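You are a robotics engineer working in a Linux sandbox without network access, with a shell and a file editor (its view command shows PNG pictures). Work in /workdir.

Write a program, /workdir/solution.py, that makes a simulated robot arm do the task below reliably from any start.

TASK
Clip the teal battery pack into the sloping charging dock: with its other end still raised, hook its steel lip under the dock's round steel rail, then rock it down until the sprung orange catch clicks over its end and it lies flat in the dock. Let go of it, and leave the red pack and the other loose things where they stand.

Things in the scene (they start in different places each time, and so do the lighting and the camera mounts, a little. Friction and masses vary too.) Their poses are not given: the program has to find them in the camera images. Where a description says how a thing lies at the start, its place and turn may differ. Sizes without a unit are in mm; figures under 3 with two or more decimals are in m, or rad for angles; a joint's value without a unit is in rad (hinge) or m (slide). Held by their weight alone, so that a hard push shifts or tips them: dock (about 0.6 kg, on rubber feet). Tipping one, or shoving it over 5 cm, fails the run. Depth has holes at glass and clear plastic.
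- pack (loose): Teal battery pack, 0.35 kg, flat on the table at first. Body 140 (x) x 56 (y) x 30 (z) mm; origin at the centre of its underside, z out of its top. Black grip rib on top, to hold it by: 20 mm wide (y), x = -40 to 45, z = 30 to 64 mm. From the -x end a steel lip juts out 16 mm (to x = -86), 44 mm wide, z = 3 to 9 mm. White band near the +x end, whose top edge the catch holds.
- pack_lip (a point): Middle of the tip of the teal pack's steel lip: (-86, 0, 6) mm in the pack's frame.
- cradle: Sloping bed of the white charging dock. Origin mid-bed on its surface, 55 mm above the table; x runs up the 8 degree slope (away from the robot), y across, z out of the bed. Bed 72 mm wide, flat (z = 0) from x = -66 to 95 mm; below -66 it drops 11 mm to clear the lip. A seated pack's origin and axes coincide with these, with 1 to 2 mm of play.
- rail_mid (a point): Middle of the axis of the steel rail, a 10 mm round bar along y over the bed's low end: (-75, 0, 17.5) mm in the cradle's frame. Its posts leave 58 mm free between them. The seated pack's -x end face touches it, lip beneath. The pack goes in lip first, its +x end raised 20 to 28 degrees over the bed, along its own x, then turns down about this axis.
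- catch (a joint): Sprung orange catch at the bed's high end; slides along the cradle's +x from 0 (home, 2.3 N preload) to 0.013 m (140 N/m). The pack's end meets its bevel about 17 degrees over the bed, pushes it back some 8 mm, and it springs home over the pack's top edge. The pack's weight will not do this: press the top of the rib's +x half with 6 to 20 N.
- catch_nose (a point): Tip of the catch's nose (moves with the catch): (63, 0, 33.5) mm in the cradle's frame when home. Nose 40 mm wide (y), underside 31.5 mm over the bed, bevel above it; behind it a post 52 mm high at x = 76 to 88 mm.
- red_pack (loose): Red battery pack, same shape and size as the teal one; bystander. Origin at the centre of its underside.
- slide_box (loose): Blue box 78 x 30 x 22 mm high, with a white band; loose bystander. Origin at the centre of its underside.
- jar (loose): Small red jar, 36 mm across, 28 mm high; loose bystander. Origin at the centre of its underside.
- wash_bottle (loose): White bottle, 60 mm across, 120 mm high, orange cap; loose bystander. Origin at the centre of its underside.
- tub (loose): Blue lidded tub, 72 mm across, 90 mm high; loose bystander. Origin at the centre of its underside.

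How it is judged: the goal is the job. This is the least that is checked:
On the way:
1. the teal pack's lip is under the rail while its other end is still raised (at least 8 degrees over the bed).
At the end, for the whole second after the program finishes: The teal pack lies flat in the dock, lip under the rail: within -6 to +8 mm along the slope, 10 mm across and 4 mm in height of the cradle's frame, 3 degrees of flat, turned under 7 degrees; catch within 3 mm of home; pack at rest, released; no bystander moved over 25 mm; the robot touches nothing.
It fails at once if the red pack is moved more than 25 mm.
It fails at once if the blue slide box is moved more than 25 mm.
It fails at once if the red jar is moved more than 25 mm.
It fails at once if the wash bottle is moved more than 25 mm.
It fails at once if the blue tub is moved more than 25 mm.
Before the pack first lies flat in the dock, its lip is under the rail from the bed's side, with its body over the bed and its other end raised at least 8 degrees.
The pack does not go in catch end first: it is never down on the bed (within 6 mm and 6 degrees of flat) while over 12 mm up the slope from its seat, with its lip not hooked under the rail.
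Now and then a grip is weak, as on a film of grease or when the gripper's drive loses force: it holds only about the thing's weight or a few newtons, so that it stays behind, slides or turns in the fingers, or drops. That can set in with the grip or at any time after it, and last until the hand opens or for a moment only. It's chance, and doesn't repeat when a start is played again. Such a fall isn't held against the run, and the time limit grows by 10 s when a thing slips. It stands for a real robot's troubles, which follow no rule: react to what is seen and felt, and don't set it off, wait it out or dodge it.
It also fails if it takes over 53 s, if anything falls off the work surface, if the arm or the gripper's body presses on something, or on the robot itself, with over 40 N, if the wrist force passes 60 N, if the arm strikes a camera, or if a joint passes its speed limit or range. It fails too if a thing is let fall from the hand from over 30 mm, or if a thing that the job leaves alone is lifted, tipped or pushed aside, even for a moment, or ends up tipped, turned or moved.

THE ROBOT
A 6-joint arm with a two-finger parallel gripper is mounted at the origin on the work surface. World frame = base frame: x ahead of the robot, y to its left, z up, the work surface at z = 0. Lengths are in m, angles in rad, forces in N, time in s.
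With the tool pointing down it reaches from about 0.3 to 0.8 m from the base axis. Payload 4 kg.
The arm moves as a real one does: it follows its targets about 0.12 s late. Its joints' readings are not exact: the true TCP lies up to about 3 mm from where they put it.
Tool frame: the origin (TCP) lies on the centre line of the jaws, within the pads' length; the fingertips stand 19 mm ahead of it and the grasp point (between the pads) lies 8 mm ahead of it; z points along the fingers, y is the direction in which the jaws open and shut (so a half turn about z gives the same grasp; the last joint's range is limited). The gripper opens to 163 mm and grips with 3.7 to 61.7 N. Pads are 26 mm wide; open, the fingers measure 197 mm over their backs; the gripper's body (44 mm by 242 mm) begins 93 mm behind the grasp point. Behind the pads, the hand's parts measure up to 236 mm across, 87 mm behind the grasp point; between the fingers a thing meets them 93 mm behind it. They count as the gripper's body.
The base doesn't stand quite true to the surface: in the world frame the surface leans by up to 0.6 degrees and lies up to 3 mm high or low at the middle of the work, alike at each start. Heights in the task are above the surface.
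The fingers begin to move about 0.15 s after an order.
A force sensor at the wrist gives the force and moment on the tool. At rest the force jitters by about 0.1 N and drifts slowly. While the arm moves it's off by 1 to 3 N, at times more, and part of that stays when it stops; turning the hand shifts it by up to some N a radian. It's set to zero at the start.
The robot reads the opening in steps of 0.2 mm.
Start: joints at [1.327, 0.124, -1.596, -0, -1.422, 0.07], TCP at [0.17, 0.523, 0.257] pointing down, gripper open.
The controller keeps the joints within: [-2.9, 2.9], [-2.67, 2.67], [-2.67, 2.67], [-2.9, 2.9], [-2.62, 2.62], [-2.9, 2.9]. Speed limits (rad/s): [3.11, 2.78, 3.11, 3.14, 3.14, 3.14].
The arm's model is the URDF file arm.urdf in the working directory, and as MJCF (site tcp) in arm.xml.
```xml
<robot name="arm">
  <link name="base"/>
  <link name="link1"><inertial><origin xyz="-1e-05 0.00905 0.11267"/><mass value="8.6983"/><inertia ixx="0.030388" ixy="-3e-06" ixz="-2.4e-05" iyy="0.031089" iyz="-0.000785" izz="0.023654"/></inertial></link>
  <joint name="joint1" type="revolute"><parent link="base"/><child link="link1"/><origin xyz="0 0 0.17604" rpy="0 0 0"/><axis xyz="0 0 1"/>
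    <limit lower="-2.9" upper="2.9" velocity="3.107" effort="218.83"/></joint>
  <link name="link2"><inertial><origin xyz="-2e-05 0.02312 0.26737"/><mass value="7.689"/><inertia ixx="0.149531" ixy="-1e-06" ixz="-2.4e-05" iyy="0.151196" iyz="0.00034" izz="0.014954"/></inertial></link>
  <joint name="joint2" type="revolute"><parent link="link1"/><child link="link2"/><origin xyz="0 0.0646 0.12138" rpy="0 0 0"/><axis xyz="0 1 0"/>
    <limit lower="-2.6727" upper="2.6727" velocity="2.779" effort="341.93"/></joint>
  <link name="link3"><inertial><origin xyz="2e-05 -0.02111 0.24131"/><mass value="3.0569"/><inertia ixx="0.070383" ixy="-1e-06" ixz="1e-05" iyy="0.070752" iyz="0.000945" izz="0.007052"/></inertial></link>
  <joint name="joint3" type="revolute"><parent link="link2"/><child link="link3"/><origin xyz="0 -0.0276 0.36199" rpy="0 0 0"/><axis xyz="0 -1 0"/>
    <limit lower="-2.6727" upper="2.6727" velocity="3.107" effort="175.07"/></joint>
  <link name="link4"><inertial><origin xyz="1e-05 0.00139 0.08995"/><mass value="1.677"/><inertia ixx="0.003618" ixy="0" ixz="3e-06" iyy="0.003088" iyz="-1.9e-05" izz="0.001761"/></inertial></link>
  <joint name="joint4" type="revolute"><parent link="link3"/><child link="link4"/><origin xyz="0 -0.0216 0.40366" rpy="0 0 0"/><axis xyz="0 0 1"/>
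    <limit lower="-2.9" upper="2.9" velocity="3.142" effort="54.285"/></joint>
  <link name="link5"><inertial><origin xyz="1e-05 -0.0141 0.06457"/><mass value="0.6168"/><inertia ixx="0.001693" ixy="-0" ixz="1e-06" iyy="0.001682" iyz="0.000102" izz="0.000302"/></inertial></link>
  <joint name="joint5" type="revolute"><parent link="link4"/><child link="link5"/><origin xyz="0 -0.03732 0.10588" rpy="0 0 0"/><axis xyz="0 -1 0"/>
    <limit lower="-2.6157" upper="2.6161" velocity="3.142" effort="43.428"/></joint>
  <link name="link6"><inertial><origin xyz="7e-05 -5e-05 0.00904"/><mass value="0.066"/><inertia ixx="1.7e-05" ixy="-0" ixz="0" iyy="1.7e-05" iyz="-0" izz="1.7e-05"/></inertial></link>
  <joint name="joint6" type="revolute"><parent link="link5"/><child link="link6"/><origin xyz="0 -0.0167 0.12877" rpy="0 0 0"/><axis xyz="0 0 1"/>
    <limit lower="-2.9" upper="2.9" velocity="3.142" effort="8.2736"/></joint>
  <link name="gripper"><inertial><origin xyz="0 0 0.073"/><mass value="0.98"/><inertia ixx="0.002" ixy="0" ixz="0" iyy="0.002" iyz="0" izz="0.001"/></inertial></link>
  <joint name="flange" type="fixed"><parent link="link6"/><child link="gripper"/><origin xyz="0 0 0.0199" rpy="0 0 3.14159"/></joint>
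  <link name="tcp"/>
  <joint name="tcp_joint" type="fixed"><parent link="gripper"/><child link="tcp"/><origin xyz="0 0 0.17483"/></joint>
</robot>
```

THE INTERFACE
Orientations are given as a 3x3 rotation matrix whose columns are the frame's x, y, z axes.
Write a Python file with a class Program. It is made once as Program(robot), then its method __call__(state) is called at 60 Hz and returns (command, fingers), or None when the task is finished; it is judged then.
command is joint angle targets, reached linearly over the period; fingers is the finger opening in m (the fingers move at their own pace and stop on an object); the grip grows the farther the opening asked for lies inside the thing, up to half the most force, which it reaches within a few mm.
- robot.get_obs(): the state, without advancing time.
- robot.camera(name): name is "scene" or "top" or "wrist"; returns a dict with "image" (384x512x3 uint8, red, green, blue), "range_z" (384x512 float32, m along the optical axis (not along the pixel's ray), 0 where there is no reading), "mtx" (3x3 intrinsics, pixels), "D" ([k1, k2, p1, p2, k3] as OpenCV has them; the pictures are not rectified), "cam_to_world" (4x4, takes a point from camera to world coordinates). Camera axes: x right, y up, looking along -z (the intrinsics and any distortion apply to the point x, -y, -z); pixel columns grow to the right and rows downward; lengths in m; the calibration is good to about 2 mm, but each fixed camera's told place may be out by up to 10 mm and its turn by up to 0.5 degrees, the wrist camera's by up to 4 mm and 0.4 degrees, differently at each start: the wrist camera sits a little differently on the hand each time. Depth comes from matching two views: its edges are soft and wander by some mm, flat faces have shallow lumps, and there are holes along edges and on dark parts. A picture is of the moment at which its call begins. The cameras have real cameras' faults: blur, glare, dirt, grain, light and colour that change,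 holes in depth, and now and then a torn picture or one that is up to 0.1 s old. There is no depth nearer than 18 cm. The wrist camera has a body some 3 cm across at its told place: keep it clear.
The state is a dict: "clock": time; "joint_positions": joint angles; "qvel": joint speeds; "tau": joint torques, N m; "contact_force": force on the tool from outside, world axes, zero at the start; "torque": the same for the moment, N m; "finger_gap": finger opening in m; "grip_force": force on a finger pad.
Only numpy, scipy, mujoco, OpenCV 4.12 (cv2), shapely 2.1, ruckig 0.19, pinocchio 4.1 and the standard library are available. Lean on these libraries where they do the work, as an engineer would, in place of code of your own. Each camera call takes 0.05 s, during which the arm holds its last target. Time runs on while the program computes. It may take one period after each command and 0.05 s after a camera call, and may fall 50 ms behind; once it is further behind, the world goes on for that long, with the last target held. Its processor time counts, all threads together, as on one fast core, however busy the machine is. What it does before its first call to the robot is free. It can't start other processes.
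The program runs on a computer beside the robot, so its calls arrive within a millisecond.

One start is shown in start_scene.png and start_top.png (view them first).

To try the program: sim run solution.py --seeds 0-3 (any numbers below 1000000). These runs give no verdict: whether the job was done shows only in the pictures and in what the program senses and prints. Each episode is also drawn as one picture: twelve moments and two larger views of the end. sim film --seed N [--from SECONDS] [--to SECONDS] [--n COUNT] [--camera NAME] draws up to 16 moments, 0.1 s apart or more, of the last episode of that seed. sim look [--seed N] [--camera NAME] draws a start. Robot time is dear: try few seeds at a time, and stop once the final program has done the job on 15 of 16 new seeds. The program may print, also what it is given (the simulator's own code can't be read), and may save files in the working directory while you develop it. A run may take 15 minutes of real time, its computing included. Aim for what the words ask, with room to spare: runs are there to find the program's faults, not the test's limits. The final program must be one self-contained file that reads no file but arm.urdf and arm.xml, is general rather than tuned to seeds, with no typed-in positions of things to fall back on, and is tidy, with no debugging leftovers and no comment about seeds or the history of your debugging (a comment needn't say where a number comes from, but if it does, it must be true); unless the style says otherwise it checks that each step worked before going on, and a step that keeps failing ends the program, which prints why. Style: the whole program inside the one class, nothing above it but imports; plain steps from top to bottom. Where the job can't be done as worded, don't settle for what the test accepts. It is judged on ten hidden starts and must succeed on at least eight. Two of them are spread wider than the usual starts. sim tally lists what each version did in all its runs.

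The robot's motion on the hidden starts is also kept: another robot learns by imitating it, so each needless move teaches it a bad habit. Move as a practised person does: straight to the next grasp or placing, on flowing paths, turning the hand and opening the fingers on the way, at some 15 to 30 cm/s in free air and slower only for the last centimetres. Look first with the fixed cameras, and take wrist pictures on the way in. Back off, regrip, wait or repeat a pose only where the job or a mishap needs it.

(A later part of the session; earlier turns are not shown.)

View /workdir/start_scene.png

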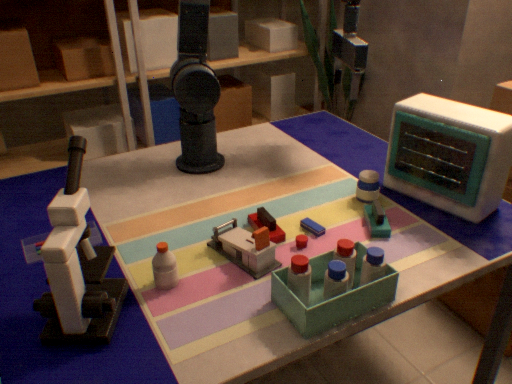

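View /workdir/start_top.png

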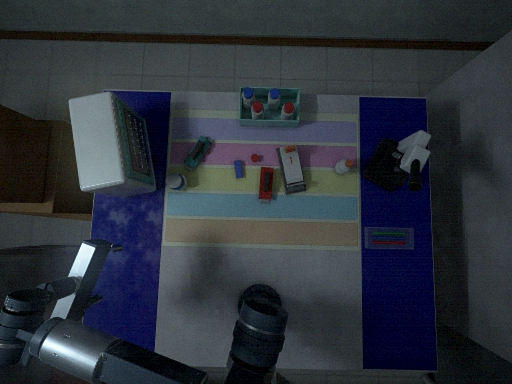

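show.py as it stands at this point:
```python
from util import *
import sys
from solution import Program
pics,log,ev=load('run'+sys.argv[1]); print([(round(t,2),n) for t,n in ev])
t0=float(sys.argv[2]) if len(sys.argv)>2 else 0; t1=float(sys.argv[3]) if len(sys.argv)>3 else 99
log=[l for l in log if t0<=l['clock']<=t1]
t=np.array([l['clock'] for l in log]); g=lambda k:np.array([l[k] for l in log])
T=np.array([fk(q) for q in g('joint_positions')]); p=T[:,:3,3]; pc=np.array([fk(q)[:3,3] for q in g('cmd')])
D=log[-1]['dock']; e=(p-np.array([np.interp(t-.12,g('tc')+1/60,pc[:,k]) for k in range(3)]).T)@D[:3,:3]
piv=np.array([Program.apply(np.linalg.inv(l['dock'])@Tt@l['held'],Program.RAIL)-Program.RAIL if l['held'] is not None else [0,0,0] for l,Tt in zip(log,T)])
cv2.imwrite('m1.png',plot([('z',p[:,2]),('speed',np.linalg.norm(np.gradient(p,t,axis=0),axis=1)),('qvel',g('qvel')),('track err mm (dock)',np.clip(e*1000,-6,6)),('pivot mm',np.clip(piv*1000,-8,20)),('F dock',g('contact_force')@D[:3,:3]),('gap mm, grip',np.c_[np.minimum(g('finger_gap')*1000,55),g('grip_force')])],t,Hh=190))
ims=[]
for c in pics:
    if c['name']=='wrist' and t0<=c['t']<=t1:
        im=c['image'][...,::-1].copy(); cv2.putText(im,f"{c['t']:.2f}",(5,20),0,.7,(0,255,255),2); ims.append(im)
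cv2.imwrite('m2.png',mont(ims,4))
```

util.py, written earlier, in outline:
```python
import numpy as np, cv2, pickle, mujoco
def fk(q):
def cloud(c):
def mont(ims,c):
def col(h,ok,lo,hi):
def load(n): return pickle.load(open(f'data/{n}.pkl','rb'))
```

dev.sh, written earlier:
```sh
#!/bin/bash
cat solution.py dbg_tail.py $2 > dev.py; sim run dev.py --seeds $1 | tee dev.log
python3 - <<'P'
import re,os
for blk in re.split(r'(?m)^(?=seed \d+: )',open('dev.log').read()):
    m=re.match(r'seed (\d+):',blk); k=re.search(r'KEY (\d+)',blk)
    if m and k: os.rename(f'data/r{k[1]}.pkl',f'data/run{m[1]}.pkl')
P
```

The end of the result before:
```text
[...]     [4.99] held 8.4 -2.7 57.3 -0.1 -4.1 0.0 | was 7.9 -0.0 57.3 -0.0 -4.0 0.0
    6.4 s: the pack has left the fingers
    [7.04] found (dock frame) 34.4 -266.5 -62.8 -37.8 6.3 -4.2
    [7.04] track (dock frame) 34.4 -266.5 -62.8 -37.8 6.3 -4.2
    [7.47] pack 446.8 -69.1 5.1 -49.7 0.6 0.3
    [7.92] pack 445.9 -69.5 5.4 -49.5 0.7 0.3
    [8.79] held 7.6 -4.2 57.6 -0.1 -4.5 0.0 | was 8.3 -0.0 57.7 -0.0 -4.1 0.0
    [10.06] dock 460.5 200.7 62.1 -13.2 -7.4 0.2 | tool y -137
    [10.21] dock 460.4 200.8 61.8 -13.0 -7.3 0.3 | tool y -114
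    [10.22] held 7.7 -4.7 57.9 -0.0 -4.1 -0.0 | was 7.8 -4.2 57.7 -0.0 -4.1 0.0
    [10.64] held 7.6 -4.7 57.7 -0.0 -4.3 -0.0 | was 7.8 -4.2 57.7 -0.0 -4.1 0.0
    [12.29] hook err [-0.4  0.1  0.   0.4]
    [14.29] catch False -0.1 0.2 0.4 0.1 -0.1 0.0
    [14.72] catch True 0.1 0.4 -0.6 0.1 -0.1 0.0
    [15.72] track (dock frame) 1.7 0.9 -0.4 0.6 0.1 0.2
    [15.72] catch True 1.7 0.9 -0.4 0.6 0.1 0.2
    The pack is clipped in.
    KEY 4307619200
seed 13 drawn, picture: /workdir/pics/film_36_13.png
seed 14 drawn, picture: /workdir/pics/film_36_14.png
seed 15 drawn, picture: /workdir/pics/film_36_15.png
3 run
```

```bash
cd /workdir; python3 show.py 14 4; sim film --seed 14 --from 5.7 --to 7 --n 12
```

View /workdir/m2.png

```text
[(0.35, 'pick'), (4.68, 'carry'), (6.13, 'recover'), (6.75, 'inspect')]
picture: /workdir/pics/part_0_14.png
```

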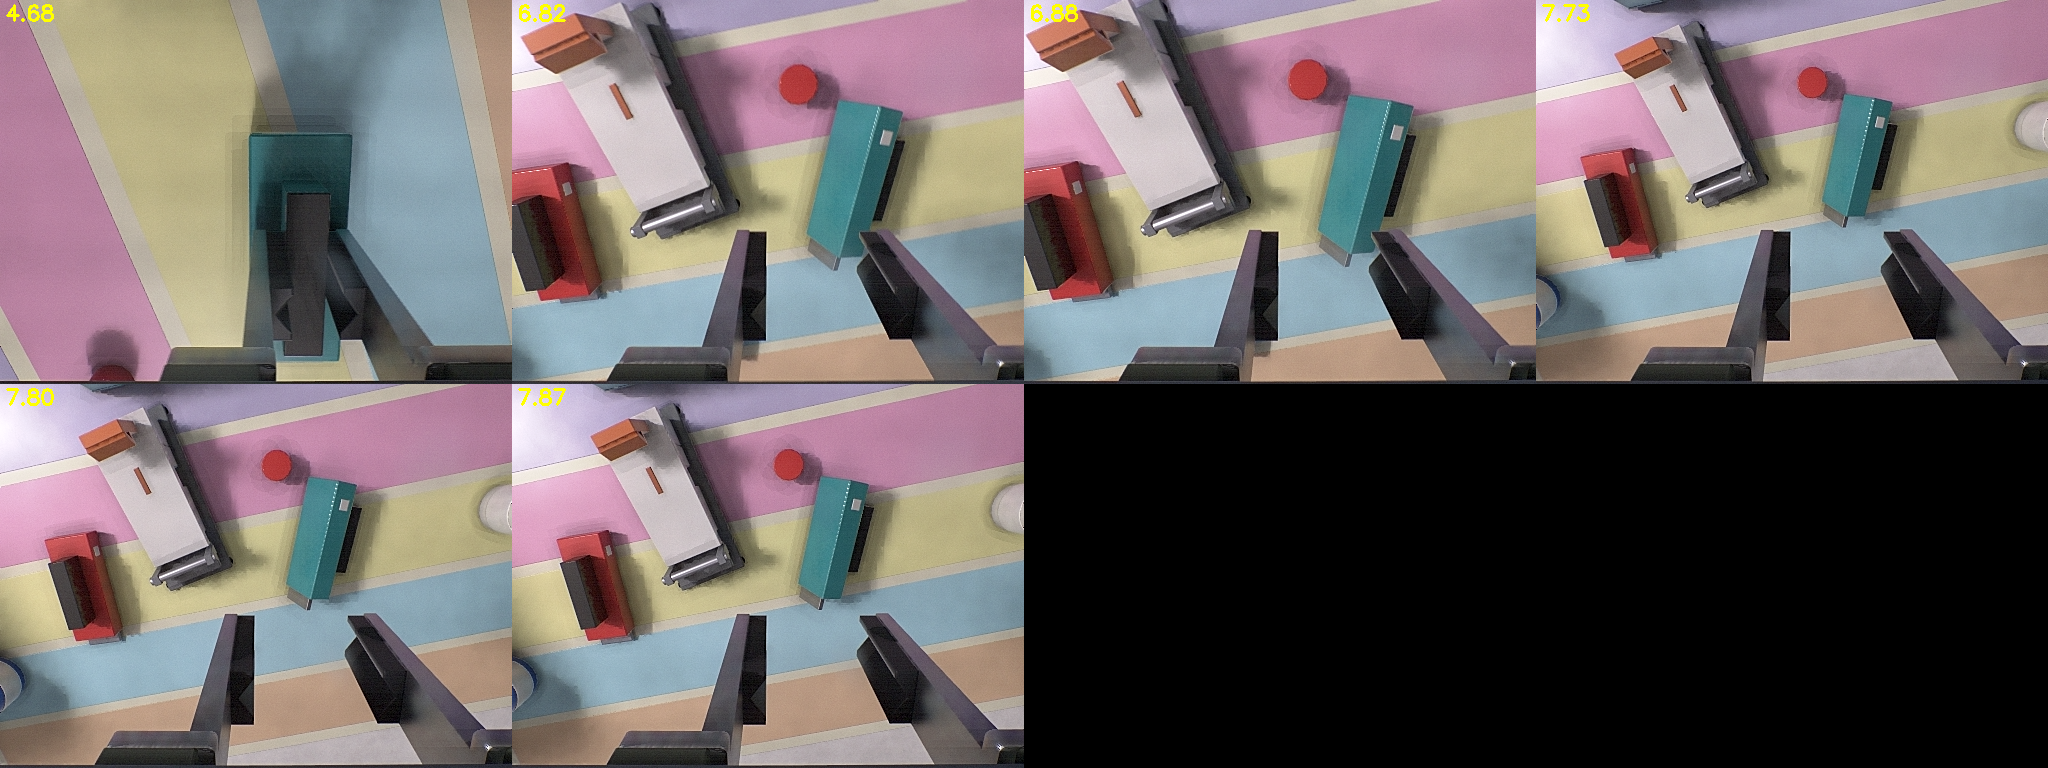

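```bash
cd /workdir; cat > forces.py <<'E'
from util import *
import sys
S=[]
tt=np.arange(-1.6,3.2,1/60)
for s in sys.argv[1:]:
    pics,log,ev=load(f'run{s}'); t0=[t for t,n in ev if n=='rock'][-1]
    t=np.array([l['clock'] for l in log])-t0; F=np.array([l['contact_force'] for l in log])@log[-1]['dock'][:3,:3]
    F=F-F[(t>-1.3)&(t<-.9)].mean(0); S.append((s,np.array([np.interp(tt,t,F[:,k]) for k in range(3)]).T))
cv2.imwrite('m1.png',plot(S,tt,Hh=170))
E
python3 forces.py 0 1 2 9 11 12 13 15
cat > i2.py <<'E'

class Program(Program):
    """dev only: first grip is as light as the gripper can make it"""
    def tamper(s,out):
        if sum(n=='pick' for t,n in s.ev)==1 and out[1]<.01 and s.held is not None: return out[0],0.0199
        return out
E
./dev.sh 16-17 i2.py | grep -v gap; (echo "STAGE,DELAY='hook',0.2"; cat inj.py) > i1.py; ./dev.sh 18 i1.py | grep -v gap;  (echo "STAGE,DELAY='rock',0.0"; cat inj.py) > i1.py; ./dev.sh 19 i1.py | grep -v gap
```

View /workdir/m1.png

```text
seed 16: ran (14.9 s, 0.15 s of it while the program computed)
  peaks (forces smoothed over 0.04 s; joint_speed as a share of its limit): {'wrist_N': 12.57, 'joint_speed': 0.35}
  printed:
    [3.27] pack 668.9 10.2 3.6 -31.0 0.4 0.1
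    [3.72] pack 669.6 9.9 3.4 -31.3 0.3 0.2
    [4.58] held 7.8 -0.1 57.0 -0.0 -4.3 0.0 | was 8.2 -0.0 57.2 -0.0 -4.0 0.0
    [5.92] dock 538.7 -322.9 57.9 -4.0 -7.7 0.5 | tool y 137
    [6.07] dock 537.8 -322.6 57.9 -4.1 -7.7 0.6 | tool y 115
    [6.08] held 8.2 -1.3 56.9 -0.0 -4.4 0.0 | was 7.9 -0.1 57.2 -0.0 -4.0 0.0
    [6.52] held 9.2 -1.2 56.9 -0.1 -4.4 -0.0 | was 7.9 -0.1 57.2 -0.0 -4.0 0.0
    [9.25] hook err [-0.1 -0.5  0.1  1.2]
    [12.60] catch True 0.2 -0.6 -9.4 0.0 -0.0 -0.1
    [13.60] found (dock frame) 0.9 -8.8 0.3 -7.2 -0.2 -0.5
    [13.60] track (dock frame) 0.9 -8.8 0.3 -7.2 -0.2 -0.5
    [13.60] catch True 0.9 -8.8 0.3 -7.2 -0.2 -0.5
    The pack is clipped in.
    KEY 4371488498
seed 17: ran (15.28 s, 0.15 s of it while the program computed)
  peaks (forces smoothed over 0.04 s; joint_speed as a share of its limit): {'wrist_N': 9.83, 'joint_speed': 0.47}
  printed:
    [3.83] pack 576.5 -283.3 3.5 46.3 -0.1 0.2
    [4.28] pack 576.7 -283.5 3.4 46.6 -0.1 0.2
    [5.17] held 8.8 -1.2 56.8 -0.0 -4.2 0.0 | was 7.8 -0.0 57.0 -0.0 -4.0 0.0
    [7.30] dock 582.2 245.6 61.3 -3.6 -7.8 0.2 | tool y -141
    [7.45] dock 582.2 245.3 61.3 -3.6 -7.7 0.1 | tool y -114
    [7.47] held 7.7 -1.3 57.0 0.0 -3.2 0.0 | was 8.9 -1.2 57.1 -0.0 -4.0 0.0
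    [7.90] held 7.4 -1.3 56.8 0.0 -3.4 0.0 | was 8.9 -1.2 57.1 -0.0 -4.0 0.0
    [9.47] hook err [-0.4  0.   0.   0.1]
    [12.98] catch True -0.9 0.2 -10.1 -0.0 0.0 0.0
    [13.98] found (dock frame) 0.3 8.7 0.0 6.0 -0.1 0.0
    [13.98] track (dock frame) 0.3 8.7 0.0 6.0 -0.1 0.0
    [13.98] catch True 0.3 8.7 0.0 6.0 -0.1 0.0
    The pack is clipped in.
    KEY 4371488391
seed 16 drawn, picture: /workdir/pics/film_38_16.png
seed 17 drawn, picture: /workdir/pics/film_38_17.png
2 run
seed 18: ran (25.28 s, 0.17 s of it while the program computed)
  peaks (forces smoothed over 0.04 s; joint_speed as a share of its limit): {'wrist_N': 59.74, 'joint_speed': 0.79}
  printed:
    [3.42] pack 496.9 -199.5 3.7 130.1 -0.3 -0.0
    [3.87] pack 496.8 -199.2 3.7 130.1 -0.4 -0.0
    [4.73] held 7.9 -0.1 57.0 0.0 -4.2 -0.1 | was 7.9 -0.0 57.2 -0.0 -4.0 0.0
    [7.07] dock 516.5 278.6 60.3 -11.8 -7.7 0.3 | tool y -134
    [7.22] dock 516.5 279.3 60.0 -11.8 -7.7 0.0 | tool y -114
    [7.23] held 8.1 -0.1 57.0 0.0 -4.1 -0.0 | was 7.9 -0.1 57.2 -0.0 -4.0 0.0
    [7.65] held 9.0 -0.2 57.0 0.0 -4.2 0.0 | was 7.9 -0.1 57.2 -0.0 -4.0 0.0
    8.3 s: the lip did not pass under the rail
    [8.53] held False | was 7.9 -0.1 57.2 -0.0 -4.0 0.0
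    [8.60] held False | was 7.9 -0.1 57.2 -0.0 -4.0 0.0
    8.6 s: the pack has slipped in the fingers
    [13.90] found (dock frame) 87.3 -480.2 -67.4 140.2 -6.1 5.2
    [13.90] track (dock frame) 87.3 -480.2 -67.4 140.2 -6.1 5.2
    [13.98] pack 512.2 -210.2 3.6 128.8 -0.4 -0.0
    [14.57] pack 511.7 -210.4 3.6 128.1 -0.4 0.0
    [15.45] held 7.8 -0.2 57.1 0.0 -4.1 -0.0 | was 7.8 -0.0 57.1 -0.0 -4.0 0.0
    [17.75] dock 510.9 279.7 60.4 -11.5 -7.7 0.3 | tool y -134
    [17.90] dock 510.8 280.2 60.2 -11.7 -7.7 0.1 | tool y -114
    [17.92] held 7.9 -0.2 57.1 0.0 -4.1 -0.0 | was 7.8 -0.2 57.1 -0.0 -4.0 0.0
    [18.33] held 8.9 -0.3 57.0 0.0 -4.2 -0.0 | was 7.8 -0.2 57.1 -0.0 -4.0 0.0
    [19.97] hook err [-0.4  0.2 -0.   0.7]
    [22.05] catch False 0.3 1.8 1.5 0.2 -0.3 0.1
    [22.93] catch True 1.1 2.0 -0.3 0.2 -0.4 0.2
    [23.93] track (dock frame) 2.5 2.3 0.0 0.4 0.1 0.5
    [23.93] catch True 2.5 2.3 0.0 0.4 0.1 0.5
    The pack is clipped in.
    KEY 4388418204
seed 18 drawn, picture: /workdir/pics/film_39_18.png
1 run
seed 19: ran (12.92 s, 0.13 s of it while the program computed)
  peaks (forces smoothed over 0.04 s; joint_speed as a share of its limit): {'wrist_N': 31.6, 'joint_speed': 0.73}
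  printed:
    [3.57] pack 560.4 -207.7 0.5 127.9 -0.6 0.0
    [4.02] pack 560.8 -208.4 0.7 127.7 -0.6 0.0
    [4.88] held 8.1 -2.6 57.1 -0.1 -4.1 -0.0 | was 7.5 -0.0 57.2 -0.0 -3.9 0.0
    [6.88] dock 615.2 -3.9 57.0 -12.7 -8.0 0.4 | tool y -119
    [7.03] dock 615.7 -3.7 56.9 -12.7 -8.0 0.2 | tool y -109
    [7.05] held 7.6 -2.8 56.8 0.0 -4.4 -0.0 | was 8.2 -2.7 57.3 -0.0 -3.9 0.0
    [7.47] held 7.9 -2.8 57.0 -0.0 -4.1 0.0 | was 8.2 -2.7 57.3 -0.0 -3.9 0.0
    [9.05] hook err [-0.4  0.   0.   0.1]
    [10.62] catch True 0.8 2.8 11.8 0.3 -0.6 0.0
    [11.62] found (dock frame) 7.0 3.3 -0.5 0.2 0.0 0.2
    [11.62] track (dock frame) 7.0 3.3 -0.5 0.2 0.0 0.2
    [11.62] catch True 7.0 3.3 -0.5 0.2 0.0 0.2
    The pack is clipped in.
    KEY 4414802525
seed 19 drawn, picture: /workdir/pics/film_40_19.png
1 run
```

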